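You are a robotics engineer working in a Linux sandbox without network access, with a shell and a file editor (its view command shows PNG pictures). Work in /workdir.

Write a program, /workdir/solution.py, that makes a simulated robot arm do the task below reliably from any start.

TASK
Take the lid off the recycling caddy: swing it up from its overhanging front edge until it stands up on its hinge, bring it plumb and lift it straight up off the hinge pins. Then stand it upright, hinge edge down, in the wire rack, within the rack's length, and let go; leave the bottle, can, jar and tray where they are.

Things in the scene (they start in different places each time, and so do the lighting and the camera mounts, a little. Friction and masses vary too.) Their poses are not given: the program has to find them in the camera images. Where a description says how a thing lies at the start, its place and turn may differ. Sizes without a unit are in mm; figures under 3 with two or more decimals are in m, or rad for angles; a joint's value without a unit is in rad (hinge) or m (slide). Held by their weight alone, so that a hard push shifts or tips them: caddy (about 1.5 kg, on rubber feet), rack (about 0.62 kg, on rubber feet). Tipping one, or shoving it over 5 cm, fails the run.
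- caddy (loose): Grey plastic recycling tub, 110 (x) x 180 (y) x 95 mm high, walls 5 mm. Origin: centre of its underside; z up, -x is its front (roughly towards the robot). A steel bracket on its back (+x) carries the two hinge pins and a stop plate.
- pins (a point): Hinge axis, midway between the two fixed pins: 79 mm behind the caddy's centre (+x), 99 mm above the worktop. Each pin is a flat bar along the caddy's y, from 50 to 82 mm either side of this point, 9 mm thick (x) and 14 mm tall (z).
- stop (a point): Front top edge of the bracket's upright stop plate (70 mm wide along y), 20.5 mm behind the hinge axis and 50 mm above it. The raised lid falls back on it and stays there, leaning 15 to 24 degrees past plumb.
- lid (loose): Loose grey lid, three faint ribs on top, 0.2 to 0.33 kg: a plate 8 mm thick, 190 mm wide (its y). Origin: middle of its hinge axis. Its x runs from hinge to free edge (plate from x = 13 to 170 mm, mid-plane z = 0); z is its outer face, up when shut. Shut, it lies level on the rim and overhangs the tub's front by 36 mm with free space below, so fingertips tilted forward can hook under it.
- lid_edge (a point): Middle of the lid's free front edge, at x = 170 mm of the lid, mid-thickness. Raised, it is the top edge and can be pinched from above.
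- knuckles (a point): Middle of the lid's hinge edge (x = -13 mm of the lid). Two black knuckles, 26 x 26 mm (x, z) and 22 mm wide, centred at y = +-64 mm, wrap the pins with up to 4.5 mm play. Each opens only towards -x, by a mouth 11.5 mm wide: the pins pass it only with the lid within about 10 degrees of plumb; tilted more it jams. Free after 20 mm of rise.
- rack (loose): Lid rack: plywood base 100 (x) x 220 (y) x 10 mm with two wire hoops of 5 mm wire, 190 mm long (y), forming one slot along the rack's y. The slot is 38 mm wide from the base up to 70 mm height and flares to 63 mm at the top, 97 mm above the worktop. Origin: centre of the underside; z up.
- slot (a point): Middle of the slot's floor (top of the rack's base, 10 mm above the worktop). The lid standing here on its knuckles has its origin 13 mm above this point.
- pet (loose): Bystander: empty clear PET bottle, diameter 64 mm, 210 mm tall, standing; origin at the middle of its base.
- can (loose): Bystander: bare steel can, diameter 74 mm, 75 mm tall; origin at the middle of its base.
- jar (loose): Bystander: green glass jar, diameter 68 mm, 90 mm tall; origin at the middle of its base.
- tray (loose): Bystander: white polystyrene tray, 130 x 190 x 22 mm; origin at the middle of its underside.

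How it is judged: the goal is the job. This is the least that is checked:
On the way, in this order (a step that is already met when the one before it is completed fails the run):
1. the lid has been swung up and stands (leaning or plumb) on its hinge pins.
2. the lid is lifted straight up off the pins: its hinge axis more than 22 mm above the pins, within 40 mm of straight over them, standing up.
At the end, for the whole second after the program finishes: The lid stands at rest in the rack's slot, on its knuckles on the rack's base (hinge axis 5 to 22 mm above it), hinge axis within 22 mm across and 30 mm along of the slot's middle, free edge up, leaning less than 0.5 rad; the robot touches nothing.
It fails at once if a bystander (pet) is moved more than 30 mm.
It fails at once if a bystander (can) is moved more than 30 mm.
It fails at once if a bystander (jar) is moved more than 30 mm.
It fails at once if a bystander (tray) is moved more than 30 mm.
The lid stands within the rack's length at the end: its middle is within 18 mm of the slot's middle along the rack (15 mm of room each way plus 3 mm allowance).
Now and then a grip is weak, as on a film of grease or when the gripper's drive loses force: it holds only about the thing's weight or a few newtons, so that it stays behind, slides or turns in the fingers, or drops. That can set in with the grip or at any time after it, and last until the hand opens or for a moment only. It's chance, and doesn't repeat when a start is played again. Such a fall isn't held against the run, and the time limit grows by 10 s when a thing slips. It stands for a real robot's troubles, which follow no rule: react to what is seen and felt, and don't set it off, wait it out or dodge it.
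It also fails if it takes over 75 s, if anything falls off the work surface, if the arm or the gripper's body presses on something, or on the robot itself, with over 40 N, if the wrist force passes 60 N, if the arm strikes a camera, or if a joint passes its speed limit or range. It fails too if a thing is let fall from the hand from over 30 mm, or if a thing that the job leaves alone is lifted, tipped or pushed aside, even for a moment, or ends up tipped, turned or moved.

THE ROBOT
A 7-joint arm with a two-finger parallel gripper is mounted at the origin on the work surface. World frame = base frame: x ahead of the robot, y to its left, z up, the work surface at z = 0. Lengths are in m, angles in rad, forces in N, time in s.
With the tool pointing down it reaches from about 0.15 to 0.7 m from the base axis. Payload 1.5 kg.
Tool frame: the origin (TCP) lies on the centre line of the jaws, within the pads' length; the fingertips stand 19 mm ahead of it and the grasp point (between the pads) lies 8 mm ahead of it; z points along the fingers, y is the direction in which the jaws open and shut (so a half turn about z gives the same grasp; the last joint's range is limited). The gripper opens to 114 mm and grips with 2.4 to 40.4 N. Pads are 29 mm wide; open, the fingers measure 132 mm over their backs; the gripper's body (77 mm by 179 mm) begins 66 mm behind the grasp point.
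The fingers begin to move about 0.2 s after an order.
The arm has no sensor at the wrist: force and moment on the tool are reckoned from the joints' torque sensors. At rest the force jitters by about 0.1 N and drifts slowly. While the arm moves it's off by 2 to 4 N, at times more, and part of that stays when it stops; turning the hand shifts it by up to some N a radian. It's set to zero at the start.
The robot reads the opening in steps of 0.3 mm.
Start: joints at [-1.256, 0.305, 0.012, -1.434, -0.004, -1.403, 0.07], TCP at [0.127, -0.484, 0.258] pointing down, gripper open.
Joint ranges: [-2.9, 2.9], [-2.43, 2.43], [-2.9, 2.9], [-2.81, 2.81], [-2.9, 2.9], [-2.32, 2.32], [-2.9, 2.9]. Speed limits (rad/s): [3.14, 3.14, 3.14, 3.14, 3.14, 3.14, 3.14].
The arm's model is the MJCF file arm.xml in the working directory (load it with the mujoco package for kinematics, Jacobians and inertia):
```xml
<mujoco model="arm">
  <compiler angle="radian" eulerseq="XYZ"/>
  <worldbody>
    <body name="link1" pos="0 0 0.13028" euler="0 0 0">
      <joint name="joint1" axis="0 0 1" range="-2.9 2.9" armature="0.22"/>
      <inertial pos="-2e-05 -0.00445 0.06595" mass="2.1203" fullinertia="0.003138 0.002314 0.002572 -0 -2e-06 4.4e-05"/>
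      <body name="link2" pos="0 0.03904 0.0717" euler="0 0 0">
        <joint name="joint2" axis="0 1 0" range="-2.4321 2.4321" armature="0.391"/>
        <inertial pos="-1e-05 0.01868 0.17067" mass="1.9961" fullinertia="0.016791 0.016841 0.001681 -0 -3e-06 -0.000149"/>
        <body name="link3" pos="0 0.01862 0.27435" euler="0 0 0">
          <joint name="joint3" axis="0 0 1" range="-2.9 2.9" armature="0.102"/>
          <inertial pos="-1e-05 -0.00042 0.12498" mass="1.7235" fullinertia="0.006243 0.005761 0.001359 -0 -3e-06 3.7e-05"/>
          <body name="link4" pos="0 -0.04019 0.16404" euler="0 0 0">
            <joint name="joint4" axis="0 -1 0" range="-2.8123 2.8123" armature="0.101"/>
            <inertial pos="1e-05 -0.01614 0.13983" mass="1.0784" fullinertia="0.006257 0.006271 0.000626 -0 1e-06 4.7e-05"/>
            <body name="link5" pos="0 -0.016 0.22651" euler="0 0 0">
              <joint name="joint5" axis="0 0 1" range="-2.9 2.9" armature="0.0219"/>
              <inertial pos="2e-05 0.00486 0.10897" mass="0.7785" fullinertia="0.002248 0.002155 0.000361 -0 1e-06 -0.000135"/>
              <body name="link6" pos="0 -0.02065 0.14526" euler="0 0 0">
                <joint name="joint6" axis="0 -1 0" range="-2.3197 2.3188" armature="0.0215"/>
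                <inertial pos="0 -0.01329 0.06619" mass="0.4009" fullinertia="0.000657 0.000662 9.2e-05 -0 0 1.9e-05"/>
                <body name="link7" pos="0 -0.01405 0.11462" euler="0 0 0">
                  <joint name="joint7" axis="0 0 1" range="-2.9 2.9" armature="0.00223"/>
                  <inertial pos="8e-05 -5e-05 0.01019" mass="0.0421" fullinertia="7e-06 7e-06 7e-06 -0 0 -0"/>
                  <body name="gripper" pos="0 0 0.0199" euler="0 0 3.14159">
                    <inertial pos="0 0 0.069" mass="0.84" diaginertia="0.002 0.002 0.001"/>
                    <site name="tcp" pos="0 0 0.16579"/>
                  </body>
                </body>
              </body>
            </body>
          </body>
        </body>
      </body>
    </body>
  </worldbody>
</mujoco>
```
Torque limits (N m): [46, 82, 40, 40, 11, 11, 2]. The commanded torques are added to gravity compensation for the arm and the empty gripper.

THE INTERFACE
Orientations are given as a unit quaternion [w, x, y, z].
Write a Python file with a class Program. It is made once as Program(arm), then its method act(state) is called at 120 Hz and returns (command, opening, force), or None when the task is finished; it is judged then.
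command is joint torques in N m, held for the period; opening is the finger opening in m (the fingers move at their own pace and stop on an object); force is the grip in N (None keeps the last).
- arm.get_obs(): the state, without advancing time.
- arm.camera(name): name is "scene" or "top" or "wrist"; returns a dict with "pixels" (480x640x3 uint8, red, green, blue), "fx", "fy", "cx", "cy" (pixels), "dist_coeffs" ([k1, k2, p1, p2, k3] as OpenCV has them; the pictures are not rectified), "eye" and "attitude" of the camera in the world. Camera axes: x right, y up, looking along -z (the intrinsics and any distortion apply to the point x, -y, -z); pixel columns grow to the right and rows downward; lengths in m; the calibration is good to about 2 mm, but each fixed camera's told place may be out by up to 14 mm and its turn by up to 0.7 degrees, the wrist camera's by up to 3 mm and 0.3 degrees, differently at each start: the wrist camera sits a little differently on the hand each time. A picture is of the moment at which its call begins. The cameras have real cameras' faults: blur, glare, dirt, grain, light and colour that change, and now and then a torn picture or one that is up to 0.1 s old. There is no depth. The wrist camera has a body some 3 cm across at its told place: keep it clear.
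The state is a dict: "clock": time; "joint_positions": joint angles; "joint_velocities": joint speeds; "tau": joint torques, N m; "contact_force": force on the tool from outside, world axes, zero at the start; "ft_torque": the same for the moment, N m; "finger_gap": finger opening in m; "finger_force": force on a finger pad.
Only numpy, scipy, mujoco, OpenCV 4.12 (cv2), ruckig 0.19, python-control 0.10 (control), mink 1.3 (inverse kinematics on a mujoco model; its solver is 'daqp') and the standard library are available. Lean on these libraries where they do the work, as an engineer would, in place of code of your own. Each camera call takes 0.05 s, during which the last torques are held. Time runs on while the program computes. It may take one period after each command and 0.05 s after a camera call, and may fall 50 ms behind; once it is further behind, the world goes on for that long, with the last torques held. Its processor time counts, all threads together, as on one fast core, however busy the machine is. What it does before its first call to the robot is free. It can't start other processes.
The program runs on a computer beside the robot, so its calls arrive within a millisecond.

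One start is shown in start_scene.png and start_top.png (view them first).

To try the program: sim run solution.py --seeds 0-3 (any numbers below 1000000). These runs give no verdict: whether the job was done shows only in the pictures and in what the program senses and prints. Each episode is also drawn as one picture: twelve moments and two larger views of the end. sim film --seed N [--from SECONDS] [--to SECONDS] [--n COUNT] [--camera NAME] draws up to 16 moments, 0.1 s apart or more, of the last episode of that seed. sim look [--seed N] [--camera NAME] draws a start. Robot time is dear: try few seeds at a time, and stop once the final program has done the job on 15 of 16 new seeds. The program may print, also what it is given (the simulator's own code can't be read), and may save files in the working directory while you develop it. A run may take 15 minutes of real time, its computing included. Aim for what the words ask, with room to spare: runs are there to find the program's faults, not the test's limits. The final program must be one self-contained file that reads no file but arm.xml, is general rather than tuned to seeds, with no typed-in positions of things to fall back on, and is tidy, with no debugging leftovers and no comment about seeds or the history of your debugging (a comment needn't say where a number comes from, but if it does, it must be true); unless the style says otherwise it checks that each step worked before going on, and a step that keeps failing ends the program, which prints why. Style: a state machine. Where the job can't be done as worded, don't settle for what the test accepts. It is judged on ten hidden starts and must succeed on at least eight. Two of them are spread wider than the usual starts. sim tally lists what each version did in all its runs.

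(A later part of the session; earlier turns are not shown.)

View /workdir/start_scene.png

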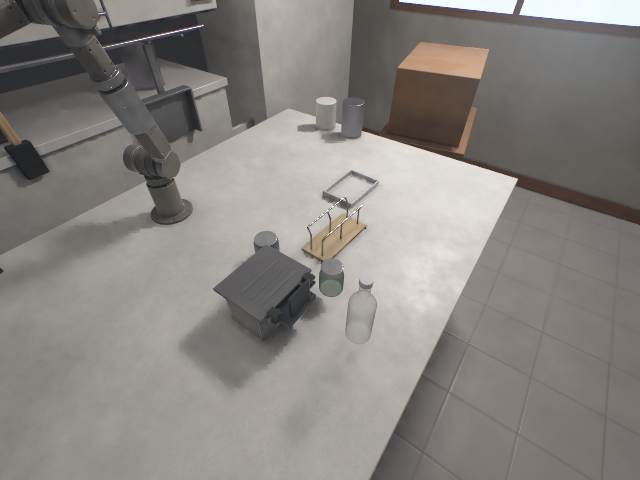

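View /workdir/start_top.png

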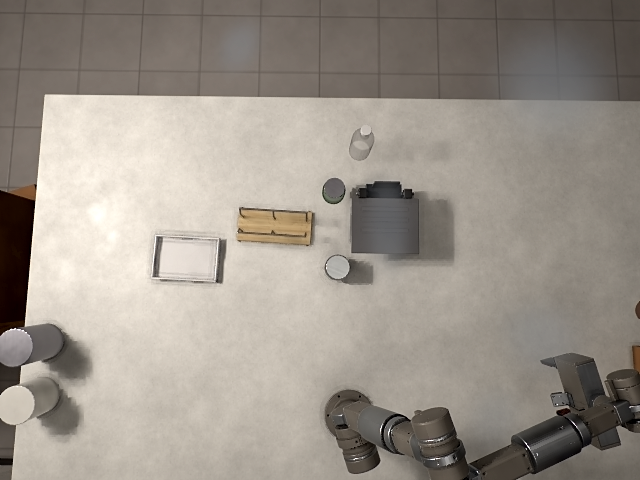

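```bash
cd /workdir; sed -i "/print('  /d" solution.py; python -m pyflakes solution.py; awk 'length>100{print FILENAME": "FNR}' solution.py; cat -n solution.py | sed -n '1,175p'
```

```bash
cd /workdir; cat -n solution.py | sed -n '175,560p'
```

```bash
cd /workdir; cat -n solution.py | sed -n '560,1000p'
```

```text
     1	"""Take the lid off the recycling caddy and stand it in the wire rack.
     2	
     3	The fixed cameras find the caddy and the rack roughly and the wrist camera measures them.
     4	The open jaws straddle the lid's front edge, swing it up onto its stop, draw it plumb and
     5	pinch it. The lid is lifted off the pins, carried over and lowered until it meets the rack.
     6	
     7	Program is a state machine. Each state is a generator that yields once per control period
     8	and returns the next state. Units are m, rad, N and s.
     9	"""
    10	from collections import Counter, namedtuple
    11	from enum import Enum, auto
    12	from itertools import product
    13	
    14	import cv2
    15	import mink
    16	import mujoco
    17	import numpy as np
    18	from ruckig import InputParameter, Ruckig, Trajectory
    19	from scipy.interpolate import BPoly, CubicSpline
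    20	from scipy.ndimage import uniform_filter1d
    21	from scipy.optimize import least_squares
    22	from scipy.spatial.transform import Rotation
    23	from scipy.special import expit
    24	
    25	cv2.setNumThreads(1)
    26	
    27	# The things.
    28	PIN_HEIGHT = 0.099
    29	LID_BACK, LID_FRONT = 0.013, 0.170      # the plate's edges, from the hinge axis
    30	LID_CENTRE = (LID_BACK + LID_FRONT) / 2
    31	LID_WIDTH, LID_THICK = 0.190, 0.008
    32	LID_WEIGHT = 2.6                        # middle of its range
    33	KNUCKLE = 0.013                         # from the hinge axis to the knuckles' feet
    34	KNUCKLE_WIDTH, KNUCKLE_OFFSET = 0.022, 0.064
    35	RACK_FLOOR, RACK_TOP = 0.010, 0.097
    36	RAIL_HEIGHT, RAIL_OFFSET = 0.095, 0.034
    37	
    38	# The robot.
    39	PERIOD = 1 / 120
    40	FINGERTIP = 0.019                       # ahead of the TCP
    41	FULL_GAP = 0.114
    42	SHOULDER = np.array([0.0, 0.0, 0.202])
    43	WRIST_TO_TCP = 0.300
    44	EASY_REACH = 0.785                      # shoulder to wrist, with the elbow still well bent
    45	
    46	# The plan.
    47	LOW_VIEW, HIGH_VIEW = (0.285, 0.036), (0.335, 0.010)    # TCP height and sideways offset
    48	HOOK_TILT, HOOK_GAP, HOOK_DEPTH, HOOK_CLEARANCE = np.radians(35), 0.085, 0.030, 0.010
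    49	SWING_ANGLE, SWING_TILT, SWING_GAP = np.radians(96), np.radians(8), 0.030
    50	STOP_LEAN = np.radians(24)              # the most the lid leans on its stop
    51	GRIP_DEPTH, GRIP_FORCE, RELEASE_GAP = 0.048, 35.0, 0.055
    52	LIFT = 0.038
    53	OVERSHOOT = 0.014                       # how far past its expected height to feel for a support
    54	SEATED = RACK_FLOOR + KNUCKLE           # heights of the lid's hinge axis
    55	CARRY_HEIGHT = RACK_TOP + KNUCKLE + 0.040
    56	SLIP_ALLOWED, OFF_CENTRE_ALLOWED = 0.012, 0.010
    57	PIN_SEARCH = 0.0015 * np.array([0, 1, -1, 2, -2, 3, -3, 4, -4])     # offsets across the pins
    58	TOUCH_FORCE, BUMP_FORCE = 6.0, 10.0
    59	MAX_TRIES = 4
    60	LAST_RESEAT = 56.0                      # latest time at which reseating the lid may begin
    61	
    62	
    63	class Failure(Exception):
    64	    """The job cannot go on; the message says why."""
    65	
    66	
    67	# ---------------------------------------------------------------------------- geometry
    68	
    69	def steps(low, high, step):
    70	    return np.arange(low, high + step / 2, step)
    71	
    72	
    73	def rotation(axis, angle):
    74	    return Rotation.from_euler(axis, angle).as_matrix()
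    75	
    76	
    77	class Place(namedtuple("Place", "x y yaw")):
    78	    """An upright frame on the worktop."""
    79	
    80	    def point(self, ahead=0.0, left=0.0, z=0.0):
    81	        c, s = np.cos(self.yaw), np.sin(self.yaw)
    82	        return np.array([self.x + c * ahead - s * left, self.y + s * ahead + c * left, z])
    83	
    84	    def frame(self, z):
    85	        return self.point(z=z), rotation("z", self.yaw)
    86	
    87	    def moved(self, ahead=0.0, left=0.0):
    88	        return Place(*self.point(ahead, left)[:2], self.yaw)
    89	
    90	
    91	class Pose(namedtuple("Pose", "x y z yaw tilt roll spin")):
    92	    """A hand pose whose numbers can be interpolated.
    93	
    94	    With all angles zero the hand points down with its camera on the far side. Tilt swings
    95	    the fingers ahead along the heading yaw, roll swings them to its left, and spin turns
    96	    the hand about its own axis.
    97	    """
    98	
    99	    @property
   100	    def position(self):
   101	        return np.array(self[:3])
   102	
   103	    @property
   104	    def axes(self):
   105	        lean = Rotation.from_euler("ZYX", [self.yaw, -self.tilt, self.roll + np.pi])
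   106	        return lean.as_matrix() @ rotation("z", self.spin)
   107	
   108	    @property
   109	    def stretch(self):
   110	        return np.linalg.norm(self.position - WRIST_TO_TCP * self.axes[:, 2] - SHOULDER)
   111	
   112	    def shifted(self, offset):
   113	        return Pose(*(self.position + offset), *self[3:])
   114	
   115	    def towards(self, other, share):
   116	        return Pose(*(np.array(self) + share * (np.array(other) - np.array(self))))
   117	
   118	
   119	OVERVIEW = Pose(0.38, 0.0, 0.45, 0.0, 0.2, 0.0, 0.0)    # the wrist camera sees the whole reach
   120	
   121	
   122	def within_reach(pose_at_tilt, most):
   123	    """The least tilted of a family of poses that the arm reaches with ease."""
   124	    for tilt in np.linspace(0.0, most, 11):
   125	        pose = pose_at_tilt(tilt)
   126	        if pose.stretch <= EASY_REACH:
   127	            break
   128	    return pose
   129	
   130	
   131	def bezier(*poses):
   132	    curve = BPoly(np.array(poses)[:, None], [0.0, 1.0])
   133	    return lambda share: Pose(*curve(share))
   134	
   135	
   136	def view_pose(place, spin, vantage):
   137	    """Pose from which the wrist camera sees a place, clear of the fingers."""
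   138	    height, offset = vantage
   139	
   140	    def tilted(tilt):
   141	        point = place.point(-0.15 * np.tan(tilt), offset * np.sign(spin), height)
   142	        return Pose(*point, place.yaw, tilt, 0.0, spin)
   143	    return within_reach(tilted, 0.4)
   144	
   145	
   146	def swing_pose(hinge, grasp, share):
   147	    """Pose and jaw gap, part way through the swing, with the lid's edge on the lower pad."""
   148	    angle = share * SWING_ANGLE
   149	    tilt = HOOK_TILT + share * (SWING_TILT - HOOK_TILT)
   150	    gap = np.interp(share, [0.1, 0.8], [HOOK_GAP, SWING_GAP])
   151	    edge = (LID_FRONT * np.array([-np.cos(angle), np.sin(angle)])
   152	            - LID_THICK / 2 * np.array([np.sin(angle), np.cos(angle)]))
   153	    ahead, up = (edge + gap / 2 * np.array([np.cos(tilt), np.sin(tilt)])
   154	                 + (HOOK_DEPTH - FINGERTIP) * np.array([np.sin(tilt), -np.cos(tilt)]))
   155	    point = hinge.point(ahead, 0.0, PIN_HEIGHT + up)
   156	    return Pose(*point, hinge.yaw, tilt, grasp.roll * share ** 2, grasp.spin), gap
   157	
   158	
   159	class Grasp(namedtuple("Grasp", "spin roll")):
   160	    """How the hand sits on the lid's free edge. Roll, in the lid's plane, buys reach."""
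   161	
   162	    def pose(self, place, height, tilt=0.0):
   163	        """Hand pose that holds the lid's hinge axis at a height over a place."""
   164	        arm = LID_FRONT - GRIP_DEPTH + FINGERTIP * np.cos(self.roll)
   165	        point = place.point(-arm * np.sin(tilt), 0.0, height + arm * np.cos(tilt))
   166	        return Pose(*point, place.yaw, tilt, self.roll, self.spin)
   167	
   168	    def carry_pose(self, place, height):
   169	        return within_reach(lambda tilt: self.pose(place, height, tilt), 0.2)
   170	
   171	    def cage_pose(self, place, height, lean):
   172	        """Pose at which the open jaws stand either side of the lid, leaning or plumb."""
   173	        behind = place.moved(0.4 * LID_FRONT * np.sin(lean))
   174	        return self.pose(behind, height)._replace(tilt=SWING_TILT * max(lean, 0) / STOP_LEAN)
   175
```

```text
   175	
   176	    def lid_frame(self, hand_position, hand_axes):
   177	        """Origin and axes of the lid, if it sits in the hand as planned."""
   178	        planned = self.pose(Place(0.0, 0.0, 0.0), 0.0)
   179	        axes = hand_axes @ planned.axes.T
   180	        return hand_position - axes @ planned.position, axes
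   181	
   182	
   183	def choose_grasp(hinge, slot):
   184	    """The least rolled grasp that reaches pins and rack, spun to spare the last joint."""
   185	    def cost(roll):
   186	        grasp = Grasp(0.0, roll)
   187	        stretch = max(grasp.pose(hinge, PIN_HEIGHT + LIFT).stretch,
   188	                      grasp.pose(slot, CARRY_HEIGHT, 0.1).stretch)
   189	        return max(stretch, EASY_REACH) + 0.005 * abs(roll)
   190	    roll = min(np.radians(np.arange(-20, 21, 2)), key=cost)
   191	    return Grasp(-np.copysign(np.pi / 2, np.arctan2(hinge.y, hinge.x) - hinge.yaw), roll)
   192	
   193	
   194	# ---------------------------------------------------------------------------- vision
   195	
   196	class View:
   197	    """A picture and the camera that took it."""
   198	
   199	    def __init__(self, shot):
   200	        self.log_rgb = np.log(shot["pixels"].astype(np.float32) + 12.0)
   201	        self.mixes = {}
   202	        self.focal = np.array([shot["fx"], shot["fy"]])
   203	        self.centre = np.array([shot["cx"], shot["cy"]])
   204	        self.distortion = np.asarray(shot["dist_coeffs"], float)
   205	        self.eye = np.asarray(shot["eye"], float)
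   206	        self.axes = Rotation.from_quat(np.roll(shot["attitude"], -1)).as_matrix() * [1, -1, -1]
   207	
   208	    def project(self, points):
   209	        """Pixel (column, row) of world points."""
   210	        local = (points - self.eye) @ self.axes
   211	        depth = np.maximum(local[..., 2], 1e-3)
   212	        x, y = np.clip(local[..., 0] / depth, -2, 2), np.clip(local[..., 1] / depth, -2, 2)
   213	        k1, k2, p1, p2, k3 = self.distortion
   214	        r2 = x * x + y * y
   215	        radial = 1 + r2 * (k1 + r2 * (k2 + r2 * k3))
   216	        return np.stack([x * radial + 2 * p1 * x * y + p2 * (r2 + 2 * x * x),
   217	                         y * radial + 2 * p2 * x * y + p1 * (r2 + 2 * y * y)],
   218	                        -1) * self.focal + self.centre
   219	
   220	    def sample(self, colour, pixels):
   221	        """A mix of the log colour channels at a 2-D array of pixel positions."""
   222	        if colour not in self.mixes:
   223	            self.mixes[colour] = cv2.GaussianBlur(self.log_rgb @ np.float32(colour), (0, 0), 0.8)
   224	        return cv2.remap(self.mixes[colour], np.float32(pixels), None, cv2.INTER_LINEAR,
   225	                         borderMode=cv2.BORDER_REPLICATE)
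   226	
   227	
   228	# A level rectangle, seen in a mix of the log colour channels, with a patch that stands out
   229	# in that mix (the patch: its offset ahead and its half sizes). The rack's base is yellower
   230	# than all round it. The lid can be lighter or darker than its shadow; its bracket is black.
   231	Plate = namedtuple("Plate", "name half height colour contrast signed patch")
   232	DARKNESS = (-1 / 3, -1 / 3, -1 / 3)
   233	SHUT_LID = Plate("lid", ((LID_FRONT - LID_BACK) / 2, LID_WIDTH / 2), PIN_HEIGHT + LID_THICK / 2,
   234	                 DARKNESS, 0.07, False, (0.092, 0.010, 0.065))
   235	RACK_BASE = Plate("rack", (0.050, 0.110), RACK_FLOOR,
   236	                  (0.6, 0.4, -1.0), 0.06, True, (0.0, 0.045, 0.105))
   237	
   238	
   239	def search_plate(view, plate, middle, span, cell):
   240	    """Best match of a plate's outline within a span of a point: (score up to 1, place)."""
   241	    n = int((span + 2 * max(plate.half)) / cell)
   242	    axis = np.arange(-n, n + 1) * cell
   243	    x, y = np.meshgrid(axis + middle[0], axis + middle[1], indexing="ij")
   244	    plan = view.sample(plate.colour, view.project(np.stack([x, y, 0 * x + plate.height], -1)))
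   245	    radius = np.hypot(x, y)
   246	    allowed = np.uint8((np.hypot(x - middle[0], y - middle[1]) < span)
   247	                       & (radius > 0.25) & (radius < 0.80) & (x > 0.2))
   248	    a, b, patch_at, patch_a, patch_b = (round(size / cell) for size in plate.half + plate.patch)
   249	    best = (-np.inf, None)
   250	    for yaw in np.radians(np.arange(-35, 36, 2.0)):
   251	        turn = cv2.getRotationMatrix2D((n, n), -np.degrees(yaw), 1)
   252	        image = cv2.warpAffine(plan, turn, plan.shape, borderMode=cv2.BORDER_REPLICATE)
   253	        sides, clutter = [], 0.0
   254	        for k, half, piece, length in ((0, a, (7, 1), (2 * b - 1, 1)),
   255	                                       (1, b, (1, 7), (1, 2 * a - 1))):
   256	            step = cv2.blur(np.roll(image, -1, k) - np.roll(image, 1, k), piece) / plate.contrast
   257	            step /= np.abs(step) + 1
   258	            if not plate.signed:
   259	                step = np.abs(step)
   260	                clutter += cv2.blur(step, (2 * b - 7, 2 * a - 7)) / 4
   261	            step = cv2.blur(step, length)
   262	            sides += [np.roll(step, half, k), np.roll(-step if plate.signed else step, -half, k)]
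   263	        patch = np.roll(cv2.blur(image, (2 * patch_b + 1, 2 * patch_a + 1)), -patch_at, 0)
   264	        stands_out = (patch - cv2.blur(image, (4 * b, 4 * a))) / (2 * plate.contrast)
   265	        score = (2 * np.mean(sides, 0) + np.min(sides, 0)) / 3 - clutter
   266	        score *= np.clip(stands_out, 0, 1) * cv2.warpAffine(allowed, turn, plan.shape)
   267	        i, j = np.unravel_index(score.argmax(), score.shape)
   268	        if score[i, j] > best[0]:
   269	            best = (float(score[i, j]), Place(*middle[:2], yaw).moved(axis[i], axis[j]))
   270	    return best
   271	
   272	
   273	def fit_shut_lid(view, place):
   274	    """Fit the lid's outline to the picture's edges; None if too little of it fits."""
   275	    plate, pieces, per_piece = SHUT_LID, 10, 8
   276	    for window in (0.010, 0.006, 0.004):
   277	        across = steps(-window, window, 0.0004)
   278	        rows, offsets = [], []
   279	        for k, sign in ((0, -1), (0, 1), (1, -1), (1, 1)):
   280	            along = np.linspace(-0.92, 0.92, pieces * per_piece) * plate.half[1 - k]
   281	            local = np.zeros((len(along), len(across), 3))
   282	            local[..., k], local[..., 1 - k] = sign * (plate.half[k] + across), along[:, None]
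   283	            points = local @ rotation("z", place.yaw).T + place.point(z=plate.height)
   284	            profiles = view.sample(plate.colour, view.project(points))
   285	            slopes = np.gradient(profiles.reshape(pieces, per_piece, -1).mean(1), axis=1)
   286	            offsets += list(across[np.abs(slopes).argmax(1)])
   287	            for t in along.reshape(pieces, -1).mean(1):
   288	                rows.append([sign, 0, -sign * t, plate.half[0]] if k == 0 else
   289	                            [0, sign, sign * t, plate.half[1]])
   290	        rows, offsets = np.array(rows), np.array(offsets)
   291	        # The unknowns: shift ahead, shift left, turn, and a small change of scale.
   292	        fit = least_squares(lambda p: np.r_[rows @ p - offsets, 0.05 * p[3]], np.zeros(4),
   293	                            loss="cauchy", f_scale=0.0007, x_scale=[1, 1, 10, 10])
   294	        place = place.moved(*fit.x[:2])._replace(yaw=place.yaw + fit.x[2])
   295	    support = np.mean(np.abs(fit.fun[:-1]) < 0.0015)
   296	    return place if support > 0.65 else None
   297	
   298	
   299	def fit_rack(view, place):
   300	    """Fit a patch of wood crossed by two rails to the picture; None if it fits poorly."""
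   301	    origin, axes = place.frame(RACK_FLOOR)
   302	    ahead, left = np.meshgrid(steps(-0.085, 0.085, 0.002), steps(-0.145, 0.145, 0.0025))
   303	    floor = origin + ahead[..., None] * axes[:, 0] + left[..., None] * axes[:, 1]
   304	    wood = view.sample(RACK_BASE.colour, view.project(floor)).ravel()
   305	    floor = floor.reshape(-1, 3)
   306	    # Where each line of sight passes the height of the rails.
   307	    upper = view.eye + (floor - view.eye) * (view.eye[2] - RAIL_HEIGHT) / (view.eye[2] - RACK_FLOOR)
   308	
   309	    def misfit(unknowns):
   310	        origin, axes = Place(*unknowns[:3]).frame(0.0)
   311	        inside = expit((RACK_BASE.half - np.abs((floor - origin) @ axes)[:, :2]) / 0.0012).prod(1)
   312	        rail = np.exp(-((np.abs((upper - origin) @ axes[:, 0]) - RAIL_OFFSET) / 0.003) ** 2)
   313	        return unknowns[3] + unknowns[4] * inside * (1 - unknowns[5] * rail) - wood
   314	
   315	    fit = least_squares(misfit, [*place, np.median(wood), 2 * wood.std(), 0.5],
   316	                        x_scale=[0.01, 0.01, 0.1, 0.1, 0.1, 1.0], xtol=1e-4, max_nfev=30)
   317	    explained = 1 - fit.fun.var() / (wood.var() + 1e-9)
   318	    return Place(*fit.x[:3]) if explained > 0.5 and fit.x[4] > 0 else None
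   319	
   320	
   321	Stance = namedtuple("Stance", "score across along rise lean")
   322	LID_SEEN, KNUCKLES_SEEN = 0.22, 0.05    # least scores of true matches
   323	ABOVE_FINGERS, ABOVE_PALM = 270, 410    # rows of the wrist picture that the hand leaves clear
   324	
   325	
   326	def match_upright_lid(view, frame, last_row, across=0.0, along=0.0, rise=0.0, lean=0.0):
   327	    """The stance whose outline best meets the picture's edges, out of a grid of them.
   328	
   329	    The frame is that of a plumb lid: origin on its hinge axis, x across it and z up it.
   330	    The outline is the silhouette or, since the lid's faces turn to mirrors when seen at a
   331	    grazing angle, the rim of its top edge alone, whichever matches better.
   332	    """
   333	    grid = np.stack(np.meshgrid(across, along, rise, lean), -1).reshape(-1, 4)
   334	    origin = frame[0] + grid[:, :3] @ frame[1].T
   335	    axes = frame[1] @ rotation("y", grid[:, 3:])
   336	    box = np.array([[-LID_THICK / 2, -LID_WIDTH / 2, LID_BACK],
   337	                    [LID_THICK / 2, LID_WIDTH / 2, LID_FRONT]])
   338	    eye = np.einsum("ni,nij->nj", view.eye - origin, axes)
   339	    faces_eye = (eye < box[0], eye > box[1])
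   340	    total, weights = np.zeros((2, 2, len(grid)))
   341	    # The long edges' last few millimetres count separately, so that a match needs real corners.
   342	    stretches = [(k, 0.1, 0.9) for k in range(3)] + [(1, 0.012, 0.045), (1, 0.955, 0.988)]
   343	    for (k, first, last), end_i, end_j in product(stretches, (0, 1), (0, 1)):
   344	        i, j = (k + 1) % 3, (k + 2) % 3
   345	        on_rim = (2, 1) in ((i, end_i), (j, end_j))
   346	        on_silhouette = faces_eye[end_i][:, i] != faces_eye[end_j][:, j]
   347	        used = np.flatnonzero(on_silhouette | on_rim)
   348	        if not used.size:
   349	            continue
   350	        edge = np.zeros((14, 3))
   351	        edge[:, k] = box[0, k] + np.linspace(first, last, len(edge)) * (box[1, k] - box[0, k])
   352	        edge[:, i], edge[:, j] = box[end_i, i], box[end_j, j]
   353	        pixels = view.project(origin[used, None] + edge @ axes[used].transpose(0, 2, 1))
   354	        run = pixels[:, -1:] - pixels[:, :1]
   355	        length = np.linalg.norm(run, axis=-1, keepdims=True) + 1e-6
   356	        normal = run[..., ::-1] * [1, -1] / length
   357	        far, near, other_near, other_far = (view.sample(DARKNESS, pixels + reach * normal)
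   358	                                            for reach in (3.5, 1.5, -1.5, -3.5))
   359	        # An outline is a step that stays up, unlike a wire, a rib or the grain of the wood.
   360	        sharp, broad = near - other_near, far - other_far
   361	        step = np.minimum(np.abs(sharp), np.abs(broad)) * (sharp * broad > 0)
   362	        seen = np.all((pixels > 2) & (pixels < [637, last_row]), -1)
   363	        strength = (seen * np.log(step / (step + 0.25) + 0.03)).sum(1) / np.maximum(seen.sum(1), 1)
   364	        weight = np.minimum(length[:, 0, 0] / 8, 1.0) * np.minimum(seen.sum(1) / 4, 1.0)
   365	        weight = np.array([weight * on_silhouette[used], weight * on_rim])
   366	        total[:, used] += weight * strength
   367	        weights[:, used] += weight
   368	    # The geometric mean of the edges' strengths, cut down if fewer than five are in view.
   369	    score = np.exp(total / np.maximum(weights, 1e-6)) * np.minimum(weights / 5, 1.0) ** 3
   370	    return Stance(score.max(), *grid[score.max(0).argmax()])
   371	
   372	
   373	def find_knuckles(view, slot):
   374	    """The pair of black knuckles on the rack's base: (contrast, offset along the slot)."""
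   375	    step = 0.001
   376	    along, across = steps(-0.16, 0.16, step), steps(-KNUCKLE, KNUCKLE, step)
   377	    origin, axes = slot.frame(SEATED + KNUCKLE / 2)
   378	    points = origin + along[:, None, None] * axes[:, 1] + across[:, None] * axes[:, 0]
   379	    profile = view.sample(DARKNESS, view.project(points)).mean(1)
   380	    width, apart = round(KNUCKLE_WIDTH / step), round(KNUCKLE_OFFSET / step)
   381	    dark = uniform_filter1d(profile, width)
   382	    dark -= np.maximum(np.roll(dark, width), np.roll(dark, -width))
   383	    pair = np.minimum(np.roll(dark, apart), np.roll(dark, -apart))
   384	    best = np.argmax(np.where(np.abs(along) < 0.06, pair, -np.inf))
   385	    return pair[best], along[best]
   386	
   387	
   388	# ---------------------------------------------------------------------------- arm control
   389	
   390	class Kinematics:
   391	    """Inverse kinematics and dynamics from the arm's model."""
   392	
   393	    def __init__(self):
   394	        self.model = mujoco.MjModel.from_xml_path("arm.xml")
   395	        self.model.opt.gravity[:] = 0.0         # the robot compensates gravity itself
   396	        self.model.jnt_range[:] += [0.08, -0.08]
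   397	        self.model.jnt_range[3, 1] = -0.15      # keeps the elbow from passing straight
   398	        self.data = mujoco.MjData(self.model)
   399	        self.config = mink.Configuration(self.model)
   400	        self.hand = mink.FrameTask("tcp", "site", 1.0, 0.4, lm_damping=0.5)
   401	        self.elbow = mink.PostureTask(self.model, [0, 0, 0.01, 0, 0.005, 0, 0])
   402	        self.elbow.set_target(np.zeros(7))
   403	        self.limits = [mink.ConfigurationLimit(self.model)]
   404	
   405	    def solve(self, pose, seed):
   406	        """Joint angles near a seed that put the hand at a pose."""
   407	        self.config.update(seed)
   408	        self.hand.set_target(mink.SE3.from_rotation_and_translation(
   409	            mink.SO3.from_matrix(pose.axes), pose.position))
   410	        for _ in range(40):
   411	            step = mink.solve_ik(self.config, [self.hand, self.elbow], 1.0, "daqp",
   412	                                 damping=1e-5, limits=self.limits)
   413	            self.config.integrate_inplace(step, 1.0)
   414	            if np.abs(step).max() < 2e-4:
   415	                break
   416	        error = self.hand.compute_error(self.config)
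   417	        if np.linalg.norm(error[:3]) > 0.003 or np.linalg.norm(error[3:]) > 0.02:
   418	            raise Failure(f"the arm cannot reach {pose.position.round(3)}")
   419	        return self.config.q.copy()
   420	
   421	    def hand_frame(self, q):
   422	        self.data.qpos[:] = q
   423	        mujoco.mj_kinematics(self.model, self.data)
   424	        return self.data.site_xpos[0].copy(), self.data.site_xmat[0].reshape(3, 3).copy()
   425	
   426	    def torque(self, q, velocity, acceleration, load):
   427	        """Torque that drives a motion and carries a weight at the TCP."""
   428	        self.data.qpos[:], self.data.qvel[:] = q, velocity
   429	        mujoco.mj_forward(self.model, self.data)
   430	        inertial, jacobian = np.zeros(7), np.zeros((3, 7))
   431	        mujoco.mj_mulM(self.model, self.data, inertial, acceleration)
   432	        mujoco.mj_jacSite(self.model, self.data, jacobian, None, 0)
   433	        return inertial + self.data.qfrc_bias + load * jacobian[2]
   434	
   435	
   436	class Robot:
   437	    """Joint servo, gripper and cameras. Methods that take time are generators."""
   438	
   439	    STIFFNESS = np.array([700, 1400, 400, 500, 80, 80, 10.0])
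   440	    DAMPING = np.array([26, 45, 12, 13, 2.4, 2.4, 0.22])
   441	    DRY_FRICTION = np.array([0.9, 3.6, 0.9, 1.3, 0.3, 0.28, 0.06])
   442	    VISCOUS_FRICTION = np.array([1.0, 1.8, 1.0, 1.5, 0.7, 0.7, 0.16])
   443	    SPEED_SCALE = np.array([1.015, 1.014, 1.02, 1.025, 1.095, 1.10, 1.19])  # true / reported
   444	    BLEND_RATE, INTEGRAL_RATE = 4.0, 3.0
   445	    MAX_TORQUE = np.array([46, 82, 40, 40, 11, 11, 2.0])
   446	    MAX_SPEED = np.array([1.1, 1.1, 1.1, 1.3, 1.6, 1.6, 2.0])
   447	
   448	    def __init__(self, arm):
   449	        self.arm = arm
   450	        self.kinematics = Kinematics()
   451	        self.sensed = self.pose = self.q = self.motor_q = None
   452	        self.motor_velocity = np.zeros(7)
   453	        self.velocity, self.acceleration, self.integral = np.zeros((3, 7))
   454	        self.force, self.slow_force = np.zeros((2, 3))      # contact force, smoothed two ways
   455	        self.opening, self.grip = FULL_GAP, GRIP_FORCE
   456	        self.load = 0.0
   457	        self.yielding = False                   # no integral action: contacts can guide the hand
   458	        self.parked = False
   459	        self.camera_error = np.zeros(3)         # of the wrist camera's told place, in the hand
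   460	
   461	    @property
   462	    def clock(self):
   463	        return self.sensed["clock"]
   464	
   465	    @property
   466	    def gap(self):
   467	        return self.sensed["finger_gap"]
   468	
   469	    def hand_frame(self):
   470	        return self.kinematics.hand_frame(self.sensed["joint_positions"])
   471	
   472	    def sense(self, state):
   473	        self.sensed = state
   474	        if self.q is None:
   475	            self.q, self.motor_q = np.array([state["joint_positions"]] * 2)
   476	            position, axes = self.hand_frame()
   477	            self.pose = Pose(*position, np.arctan2(axes[1, 0], axes[0, 0]), 0.0, 0.0, 0.0)
   478	        # The angles include the gears' backlash, and a stiff servo on them rattles.
   479	        # It acts on the integrated motor speeds instead, drawn slowly towards the angles.
   480	        velocity = self.SPEED_SCALE * state["joint_velocities"]
   481	        self.motor_q += PERIOD * (velocity + self.motor_velocity) / 2
   482	        self.motor_q += PERIOD * self.BLEND_RATE * (state["joint_positions"] - self.motor_q)
   483	        self.motor_velocity = velocity
   484	        self.force += 0.12 * (state["contact_force"] - self.force)
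   485	        self.slow_force += 0.02 * (self.force - self.slow_force)
   486	
   487	    def command(self):
   488	        torque = self.kinematics.torque(self.q, self.velocity, self.acceleration, self.load)
   489	        if not self.parked:
   490	            spring = self.STIFFNESS * (self.q - self.motor_q)
   491	            if self.yielding:
   492	                self.integral *= 0.95
   493	            else:
   494	                self.integral = np.clip(self.integral + self.INTEGRAL_RATE * PERIOD * spring,
   495	                                        -1.2 * self.DRY_FRICTION, 1.2 * self.DRY_FRICTION)
   496	            torque += (spring + self.integral
   497	                       + self.DAMPING * (self.velocity - self.motor_velocity)
   498	                       + self.DRY_FRICTION * np.tanh(self.velocity / 0.008)
   499	                       + self.VISCOUS_FRICTION * self.velocity)
   500	        return np.clip(torque, -self.MAX_TORQUE, self.MAX_TORQUE), self.opening, self.grip
   501	
   502	    def wait(self, duration):
   503	        end = self.clock + duration
   504	        while self.clock < end:
   505	            yield
   506	
   507	    def look(self, camera, interpret):
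   508	        """Take a picture and interpret it, while friction alone holds the arm still."""
   509	        self.parked = True
   510	        yield from self.wait(0.12)
   511	        view = View(self.arm.camera(camera))
   512	        if camera == "wrist":
   513	            view.eye = view.eye - self.hand_frame()[1] @ self.camera_error
   514	        result = interpret(view)
   515	        yield
   516	        self.parked = False
   517	        return result
   518	
   519	    def set_gap(self, opening):
   520	        """Move the fingers and wait until they arrive or stop on something."""
   521	        self.opening = opening
   522	        if abs(self.gap - opening) < 0.001:
   523	            return
   524	        yield from self.wait(0.3)
   525	        last = np.inf
   526	        while abs(self.gap - last) > 0.0005:
   527	            last = self.gap
   528	            yield from self.wait(0.1)
   529	
   530	    def move(self, goal, speed=0.45, stop=None):
   531	        start = self.pose
   532	        return (yield from self.follow(lambda share: start.towards(goal, share), speed, stop))
   533	
   534	    def follow(self, path, speed, stop=None, on_the_way=None):
   535	        """Move along path(0..1). Return False if stop() or a bump cut the move short."""
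   536	        probe = np.array([path(share) for share in np.linspace(0, 1, 9)])
   537	        stride = np.diff(probe, axis=0) * (len(probe) - 1)
   538	        length, turn = np.linalg.norm(stride[:, :3], axis=1).max(), np.abs(stride[:, 3:]).max()
   539	        shares = np.linspace(0, 1, 4 + int(length / 0.03 + turn / 0.25))
   540	        knots = [self.q]
   541	        for share in shares[1:]:
   542	            knots.append(self.kinematics.solve(path(share), knots[-1]))
   543	            yield
   544	        spline = CubicSpline(shares, knots)
   545	
   546	        slope = np.abs(spline(np.linspace(0, 1, 50), 1)).max(0)
   547	        rate = min(speed / max(length, 1e-4), (self.MAX_SPEED / np.maximum(slope, 1e-4)).min(), 4)
   548	        order, timing = InputParameter(1), Trajectory(1)
   549	        order.current_position, order.target_position = [0.0], [1.0]
   550	        order.max_velocity, order.max_acceleration = [rate], [2.5 * rate]
   551	        order.max_jerk = [12 * rate]
   552	        Ruckig(1).calculate(order, timing)
   553	
   554	        start, arrived = self.clock, True
   555	        while self.clock - start < timing.duration:
   556	            (share,), (pace,), (push,) = timing.at_time(self.clock - start)
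   557	            self.pose, self.q = path(share), spline(share)
   558	            self.velocity = spline(share, 1) * pace
   559	            self.acceleration = spline(share, 1) * push + spline(share, 2) * pace ** 2
   560	            if on_the_way:
```

```text
   560	            if on_the_way:
   561	                on_the_way(share)
   562	            yield
   563	            if (stop and stop()) or np.linalg.norm(self.force - self.slow_force) > BUMP_FORCE:
   564	                arrived = False
   565	                break
   566	        else:
   567	            self.pose, self.q = path(1.0), knots[-1]
   568	        self.velocity, self.acceleration = np.zeros((2, 7))
   569	        return arrived
   570	
   571	    def travel(self, goal, speed=0.45):
   572	        """A move that should meet nothing."""
   573	        if not (yield from self.move(goal, speed)):
   574	            raise Failure(f"the hand bumped into something at {self.pose.position.round(3)}")
   575	
   576	
   577	# ---------------------------------------------------------------------------- the job
   578	
   579	class State(Enum):
   580	    SURVEY = auto()         # rough places from the fixed cameras
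   581	    FIND_RACK = auto()
   582	    FIND_LID = auto()
   583	    SWING = auto()          # swing the shut lid up onto its stop
   584	    CAGE = auto()           # bring the open jaws down round a standing lid
   585	    GRIP = auto()           # draw it plumb and pinch it
   586	    LIFT = auto()
   587	    PUT_BACK = auto()       # after a slip
   588	    CARRY = auto()
   589	    LOWER = auto()
   590	    RELEASE = auto()
   591	    CHECK_RACK = auto()
   592	    CHECK_CADDY = auto()    # when the lid is neither in the hand nor in the rack
   593	    DONE = auto()
   594	
   595	
   596	# Where the lid stands: place and height of its hinge axis, and its lean.
   597	Stand = namedtuple("Stand", "place height lean")
   598	
   599	
   600	class Program:
   601	    def __init__(self, arm):
   602	        self.robot = Robot(arm)
   603	        self.tries = Counter()
   604	        self.guesses = {RACK_BASE: [], SHUT_LID: []}
   605	        self.hinge = self.slot = self.grasp = self.stand = None
   606	        self.slot_seen_with = None              # the hand's axes when the rack was measured
   607	        self.gripped = None                     # the lid's stance in the hand when pinched
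   608	        self.slip = 0.0                         # how far it has slid out since
   609	        self.seated = False                     # whether it was set down on the rack's base
   610	        self.ruled_out = set()                  # checks that found no lid
   611	        self.state = self.step = None
   612	        self.enter(State.SURVEY)
   613	
   614	    def act(self, sensed):
   615	        self.robot.sense(sensed)
   616	        try:
   617	            while self.state is not State.DONE:
   618	                try:
   619	                    next(self.step)
   620	                    return self.robot.command()
   621	                except StopIteration as finished:
   622	                    self.enter(finished.value)
   623	            print("The lid stands in the rack.")
   624	        except Failure as failure:
   625	            print(f"Stopped in {self.state.name}: {failure}.")
   626	        return None
   627	
   628	    def enter(self, state):
   629	        self.state = state
   630	        self.tries[state] += 1
   631	        if self.tries[state] > MAX_TRIES:
   632	            raise Failure(f"this step has already been tried {MAX_TRIES} times")
   633	        if state is not State.DONE:
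   634	            self.step = getattr(self, state.name.lower())()
   635	
   636	    def retry(self, reason, state):
   637	        print(f"{self.state.name}: {reason}; going to {state.name}.")
   638	        return state
   639	
   640	    # ---- seeing and feeling
   641	
   642	    def spot(self, camera, plates):
   643	        """Add one camera's idea of where the plates lie to the guesses."""
   644	        def interpret(view):
   645	            for plate in plates:
   646	                score, place = search_plate(view, plate, (0.45, 0.0), 0.5, 0.005)
   647	                if score > 0.25:
   648	                    self.guesses[plate].append(place)
   649	        yield from self.robot.look(camera, interpret)
   650	
   651	    def next_guess(self, plate):
   652	        if not self.guesses[plate]:
   653	            yield from self.robot.travel(OVERVIEW)
   654	            yield from self.spot("wrist", [plate])
   655	        if not self.guesses[plate]:
   656	            raise Failure(f"no camera shows the {plate.name}")
   657	        return self.guesses[plate].pop(0)
   658	
   659	    def measure(self, plate, guess, spin, vantage=LOW_VIEW, pictures=3):
   660	        """Look down on a plate near a guessed place; its place, or None if it is not there."""
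   661	        def interpret(view):
   662	            score, place = search_plate(view, plate, guess, 0.12, 0.0025)
   663	            if plate is RACK_BASE:
   664	                return fit_rack(view, place)
   665	            return fit_shut_lid(view, place) if score > 0.15 else None
   666	
   667	        for _ in range(pictures):
   668	            yield from self.robot.travel(view_pose(guess, spin, vantage))
   669	            yield from self.robot.wait(0.15)
   670	            place = yield from self.robot.look("wrist", interpret)
   671	            if place is not None:
   672	                if np.hypot(place.x - guess.x, place.y - guess.y) < 0.035:
   673	                    return place
   674	                guess = place
   675	        return None
   676	
   677	    def see_lid(self, match):
   678	        """The stance that match() finds in the wrist picture; a poor picture is retaken."""
   679	        stance = yield from self.robot.look("wrist", match)
   680	        if stance.score < LID_SEEN:
   681	            stance = max(stance, (yield from self.robot.look("wrist", match)))
   682	        return stance
   683	
   684	    def match_in_hand(self, view, **grid):
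   685	        frame = self.grasp.lid_frame(*self.robot.hand_frame())
   686	        return match_upright_lid(view, frame, ABOVE_FINGERS, **grid)
   687	
   688	    def update_slip(self):
   689	        """Highlights on the lid's rounded end mimic small slips, so "unmoved" is favoured."""
   690	        def match(view):
   691	            unmoved, best = (
   692	                self.match_in_hand(view, across=self.gripped.across + steps(-0.001, 0.001, 0.00025),
   693	                                   along=self.gripped.along, rise=rise)
   694	                for rise in (steps(-0.001, 0.001, 0.001) - self.slip,
   695	                             steps(-GRIP_DEPTH, OVERSHOOT, 0.001)))
   696	            return unmoved if unmoved.score > 0.7 * best.score else best
   697	        self.slip = -(yield from self.see_lid(match)).rise
   698	
   699	    def target(self):
   700	        """Where the hand must go for the lid, as it was gripped, to be centred in the rack."""
   701	        return self.slot.moved(0.0, -self.gripped.along if self.gripped.score > LID_SEEN else 0.0)
   702	
   703	    def holding(self):
   704	        return abs(self.robot.gap - LID_THICK) < 0.004
   705	
   706	    def rise_freely(self, goal):
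   707	        """Rise to a goal, or stop and return False as soon as the lid catches.
   708	
   709	        The hand's lag behind its path shows a catch sooner than the force estimate does,
   710	        well before the pull could tip the caddy.
   711	        """
   712	        robot, start, trail = self.robot, self.robot.pose.z, []
   713	
   714	        def caught():
   715	            z = robot.pose.z
   716	            lag = z - robot.hand_frame()[0][2]
   717	            if z > start + 0.002:
   718	                trail.append((z, lag))
   719	            least = min((then for height, then in trail if height > z - 0.003), default=lag)
   720	            return lag - least > 0.0015
   721	
   722	        robot.yielding = True
   723	        free = yield from robot.move(goal, 0.035, caught)
   724	        robot.yielding = False
   725	        return free
   726	
   727	    def set_down(self, place, height):
   728	        """Lower the lid until it meets something, at most a little past a height."""
   729	        robot, calm = self.robot, self.robot.force[2]
   730	        yield from robot.move(self.grasp.pose(place, height + self.slip - OVERSHOOT), 0.025,
   731	                              lambda: robot.force[2] - calm > TOUCH_FORCE or not self.holding())
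   732	
   733	    def height_above(self, place, height):
   734	        """How far the held lid's hinge axis is above a height."""
   735	        return self.robot.hand_frame()[0][2] - self.slip - self.grasp.pose(place, height).z
   736	
   737	    def let_go(self, gap=RELEASE_GAP):
   738	        self.robot.load = 0.0
   739	        yield from self.robot.set_gap(max(gap, self.robot.opening))
   740	        if self.robot.gap < gap - 0.01:
   741	            raise Failure("the gripper does not open")
   742	
   743	    def withdraw(self, place):
   744	        """Let go, rise straight past the lid's top edge and look down on a place."""
   745	        robot = self.robot
   746	        yield from self.let_go()
   747	        pose, top = robot.pose, self.stand.height + LID_FRONT + FINGERTIP + 0.025
   748	        if pose.z < top:
   749	            yield from robot.travel(within_reach(
   750	                lambda tilt: pose._replace(z=top, tilt=pose.tilt + tilt), 0.2), 0.2)
   751	        yield from robot.travel(view_pose(place, self.grasp.spin, HIGH_VIEW))
   752	        yield from self.let_go(FULL_GAP)
   753	
   754	    def check_of_stand(self):
   755	        return State.CHECK_CADDY if self.stand.height == PIN_HEIGHT else State.CHECK_RACK
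   756	
   757	    def next_check(self):
   758	        """The nearer of the places where a lost lid may still be."""
   759	        def distance(check):
   760	            place = self.slot if check is State.CHECK_RACK else self.hinge
   761	            return np.linalg.norm(place.point() - self.robot.pose.position)
   762	        checks = {State.CHECK_RACK, State.CHECK_CADDY} - self.ruled_out
   763	        if not checks:
   764	            raise Failure("the lid is found neither on its pins nor in the rack, "
   765	                          "and this program cannot pick up a fallen lid")
   766	        return min(checks, key=distance)
   767	
   768	    # ---- the states
   769	
   770	    def survey(self):
   771	        for camera in ("top", "scene"):
   772	            yield from self.spot(camera, list(self.guesses))
   773	        return State.FIND_RACK
   774	
   775	    def find_rack(self):
   776	        guess = yield from self.next_guess(RACK_BASE)
   777	        self.slot = yield from self.measure(RACK_BASE, guess, -np.copysign(np.pi / 2, guess.y))
   778	        self.slot_seen_with = self.robot.hand_frame()[1]
   779	        if self.slot is None:
   780	            return self.retry("no rack seen there", State.FIND_RACK)
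   781	        return State.FIND_LID
   782	
   783	    def find_lid(self):
   784	        """Measure the shut lid twice, half a turn apart, which shows the camera's error."""
   785	        guess = yield from self.next_guess(SHUT_LID)
   786	        spin = np.copysign(np.pi / 2, guess.y)
   787	        first = yield from self.measure(SHUT_LID, guess, spin)
   788	        second = first and (yield from self.measure(SHUT_LID, first, -spin))
   789	        if second is None:
   790	            return self.retry("no shut lid seen there", State.FIND_LID)
   791	        if np.abs(np.subtract(first, second) / [0.016, 0.016, 0.03]).max() > 1:
   792	            self.guesses[SHUT_LID].insert(0, second)
   793	            return self.retry("the two views disagree", State.FIND_LID)
   794	        middle = Place(*np.mean([first, second], 0))
   795	        error = (second.point() - middle.point()) @ self.robot.hand_frame()[1]
   796	        self.robot.camera_error = error
   797	        self.slot = Place(*(self.slot.point() - self.slot_seen_with @ error)[:2], self.slot.yaw)
   798	        self.hinge = middle.moved(LID_CENTRE)
   799	        self.grasp = choose_grasp(self.hinge, self.slot)
   800	        return State.SWING
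   801	
   802	    def swing(self):
   803	        robot = self.robot
   804	        hooked, robot.opening = swing_pose(self.hinge, self.grasp, 0.0)
   805	        below = hooked.shifted(HOOK_CLEARANCE * np.sign(self.grasp.spin) * hooked.axes[:, 1])
   806	        yield from robot.travel(below.shifted(-0.09 * below.axes[:, 2]))
   807	        yield from robot.travel(below, 0.12)
   808	        yield from robot.travel(hooked, 0.05)
   809	
   810	        def path(share):
   811	            return swing_pose(self.hinge, self.grasp, share)[0]
   812	
   813	        def narrow_jaws(share):
   814	            robot.opening = swing_pose(self.hinge, self.grasp, share)[1]
   815	
   816	        if not (yield from robot.follow(path, 0.13, on_the_way=narrow_jaws)):
   817	            raise Failure("something blocks the lid's swing")
   818	        yield from self.let_go(FULL_GAP)        # the far finger lowers the lid onto its stop
   819	        self.stand = Stand(self.hinge, PIN_HEIGHT, STOP_LEAN)
   820	        yield from robot.travel(self.grasp.cage_pose(*self.stand), 0.1)
   821	        stance = yield from self.see_lid(lambda view: match_upright_lid(
   822	            view, self.hinge.frame(PIN_HEIGHT), ABOVE_PALM, along=steps(-0.009, 0.009, 0.001),
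   823	            rise=[-0.003, 0.0, 0.003], lean=steps(0.15, 0.5, 0.004)))
   824	        if stance.score < LID_SEEN:
   825	            return self.retry("the lid is not seen standing", State.CHECK_CADDY)
   826	        return State.GRIP
   827	
   828	    def cage(self):
   829	        cage = self.grasp.cage_pose(*self.stand)
   830	        above = cage._replace(z=HIGH_VIEW[0])
   831	        yield from self.robot.travel(
   832	            within_reach(lambda tilt: above._replace(tilt=above.tilt + tilt), 0.2))
   833	        yield from self.robot.travel(cage, 0.12)
   834	        return State.GRIP
   835	
   836	    def grip(self):
   837	        robot = self.robot
   838	        yield from robot.travel(self.grasp.pose(self.stand.place, self.stand.height), 0.06)
   839	        yield from robot.set_gap(0.0)
   840	        if not self.holding():
   841	            self.ruled_out.add(self.check_of_stand())
   842	            return self.retry("the jaws did not shut on the lid", self.next_check())
   843	        self.ruled_out.clear()
   844	        self.slip, self.seated = 0.0, False
   845	        self.gripped = yield from self.see_lid(lambda view: self.match_in_hand(
   846	            view, across=steps(-0.004, 0.004, 0.00025), along=steps(-0.015, 0.015, 0.00025)))
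   847	        return State.LIFT
   848	
   849	    def lift(self):
   850	        """Straight up. While the knuckles catch, step across the pins to find their mouths."""
   851	        robot, (start, height, _) = self.robot, self.stand
   852	        robot.load = LID_WEIGHT
   853	        for offset in PIN_SEARCH:
   854	            place = start.moved(offset)
   855	            if offset:
   856	                print(f"LIFT: the lid is caught; trying {1000 * offset:+.1f} mm across.")
   857	                yield from robot.travel(self.grasp.pose(place, height + 0.0005), 0.03)
   858	                yield from robot.wait(0.2)
   859	            if (yield from self.rise_freely(self.grasp.pose(place, height + LIFT))):
   860	                break
   861	        else:
   862	            yield from robot.travel(self.grasp.pose(start, height), 0.03)
   863	            raise Failure("the lid does not come free")
   864	        self.stand = Stand(place, height, 0.0)
   865	        if not self.holding():
   866	            return self.retry("the lid left the fingers", self.next_check())
   867	        yield from self.update_slip()
   868	        if self.slip > SLIP_ALLOWED:
   869	            return self.retry(f"the lid slipped {1000 * self.slip:.0f} mm", State.PUT_BACK)
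   870	        return State.CARRY if height == PIN_HEIGHT else State.LOWER
   871	
   872	    def put_back(self):
   873	        place, height, _ = self.stand
   874	        yield from self.set_down(place, height)
   875	        yield from self.update_slip()
   876	        if self.holding() and self.height_above(place, height) > 0.012:
   877	            return self.retry("the lid will not go back down", State.LIFT)
   878	        yield from self.let_go()
   879	        return State.GRIP
   880	
   881	    def carry(self):
   882	        """Forward off the caddy's stop plate, then across on the robot's side of things."""
   883	        robot, height = self.robot, CARRY_HEIGHT + self.slip
   884	        guides = (self.hinge.moved(-0.045), self.hinge.moved(-0.09),
   885	                  self.target().moved(-0.08), self.target())
   886	        path = bezier(robot.pose, *(self.grasp.carry_pose(place, height) for place in guides))
   887	        arrived = yield from robot.follow(path, 0.45, lambda: not self.holding())
   888	        if not self.holding():
   889	            return self.retry("the lid dropped", self.next_check())
   890	        if not arrived:
   891	            raise Failure("the lid bumped into something")
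   892	        return State.LOWER
   893	
   894	    def lower(self):
   895	        robot = self.robot
   896	        self.stand = Stand(self.target(), SEATED, 0.0)
   897	        yield from self.update_slip()
   898	        over = robot.pose
   899	        yield from robot.move(self.grasp.pose(self.target(), SEATED + self.slip + 0.012), 0.15,
   900	                              lambda: not self.holding())
   901	        yield from self.set_down(self.target(), SEATED)
   902	        if not self.holding():
   903	            return self.retry("the lid dropped", self.next_check())
   904	        if self.height_above(self.target(), SEATED) > 0.015:
   905	            yield from robot.travel(over, 0.1)
   906	            return self.retry("the lid met something above the slot's floor", State.LOWER)
   907	        self.seated = True
   908	        return State.RELEASE
   909	
   910	    def release(self):
   911	        yield from self.let_go()
   912	        return State.CHECK_RACK
   913	
   914	    def check_rack(self):
   915	        yield from self.withdraw(self.slot)
   916	        for _ in range(2):
   917	            contrast, roughly = yield from self.robot.look(
   918	                "wrist", lambda view: find_knuckles(view, self.slot))
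   919	            if contrast > KNUCKLES_SEEN:
   920	                break
   921	        stance = yield from self.see_lid(lambda view: match_upright_lid(
   922	            view, self.slot.frame(SEATED), ABOVE_PALM,
   923	            along=roughly + steps(-0.012, 0.012, 0.001), lean=steps(-0.42, 0.42, 0.006)))
   924	        seen = contrast > KNUCKLES_SEEN and stance.score > LID_SEEN
   925	        if not self.seated:
   926	            fault = "the lid may have fallen into the rack"
   927	        elif not seen:
   928	            raise Failure("the lid was set down in the rack, but the camera cannot confirm it")
   929	        elif abs(stance.along) > OFF_CENTRE_ALLOWED:
   930	            fault = f"the lid stands {1000 * abs(stance.along):.0f} mm off centre"
   931	        else:
   932	            return State.DONE
   933	        if self.robot.clock > LAST_RESEAT:
   934	            raise Failure(f"{fault}, and there is no time left to reseat it")
   935	        along, lean = (stance.along, stance.lean) if seen else (0.0, 0.0)
   936	        self.stand = Stand(self.slot.moved(0.0, along), SEATED, lean)
   937	        return self.retry(fault, State.CAGE)
   938	
   939	    def check_caddy(self):
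   940	        """On its pins, the lid is either shut or on its stop, where the jaws feel for it."""
   941	        middle = self.hinge.moved(-LID_CENTRE)
   942	        yield from self.withdraw(middle)
   943	        shut = yield from self.measure(SHUT_LID, middle, self.grasp.spin, HIGH_VIEW, 2)
   944	        if shut is not None and np.hypot(shut.x - middle.x, shut.y - middle.y) < 0.015:
   945	            return self.retry("the lid is shut", State.SWING)
   946	        self.stand = Stand(self.hinge, PIN_HEIGHT, STOP_LEAN)
   947	        return self.retry("the lid is not shut", State.CAGE)
```

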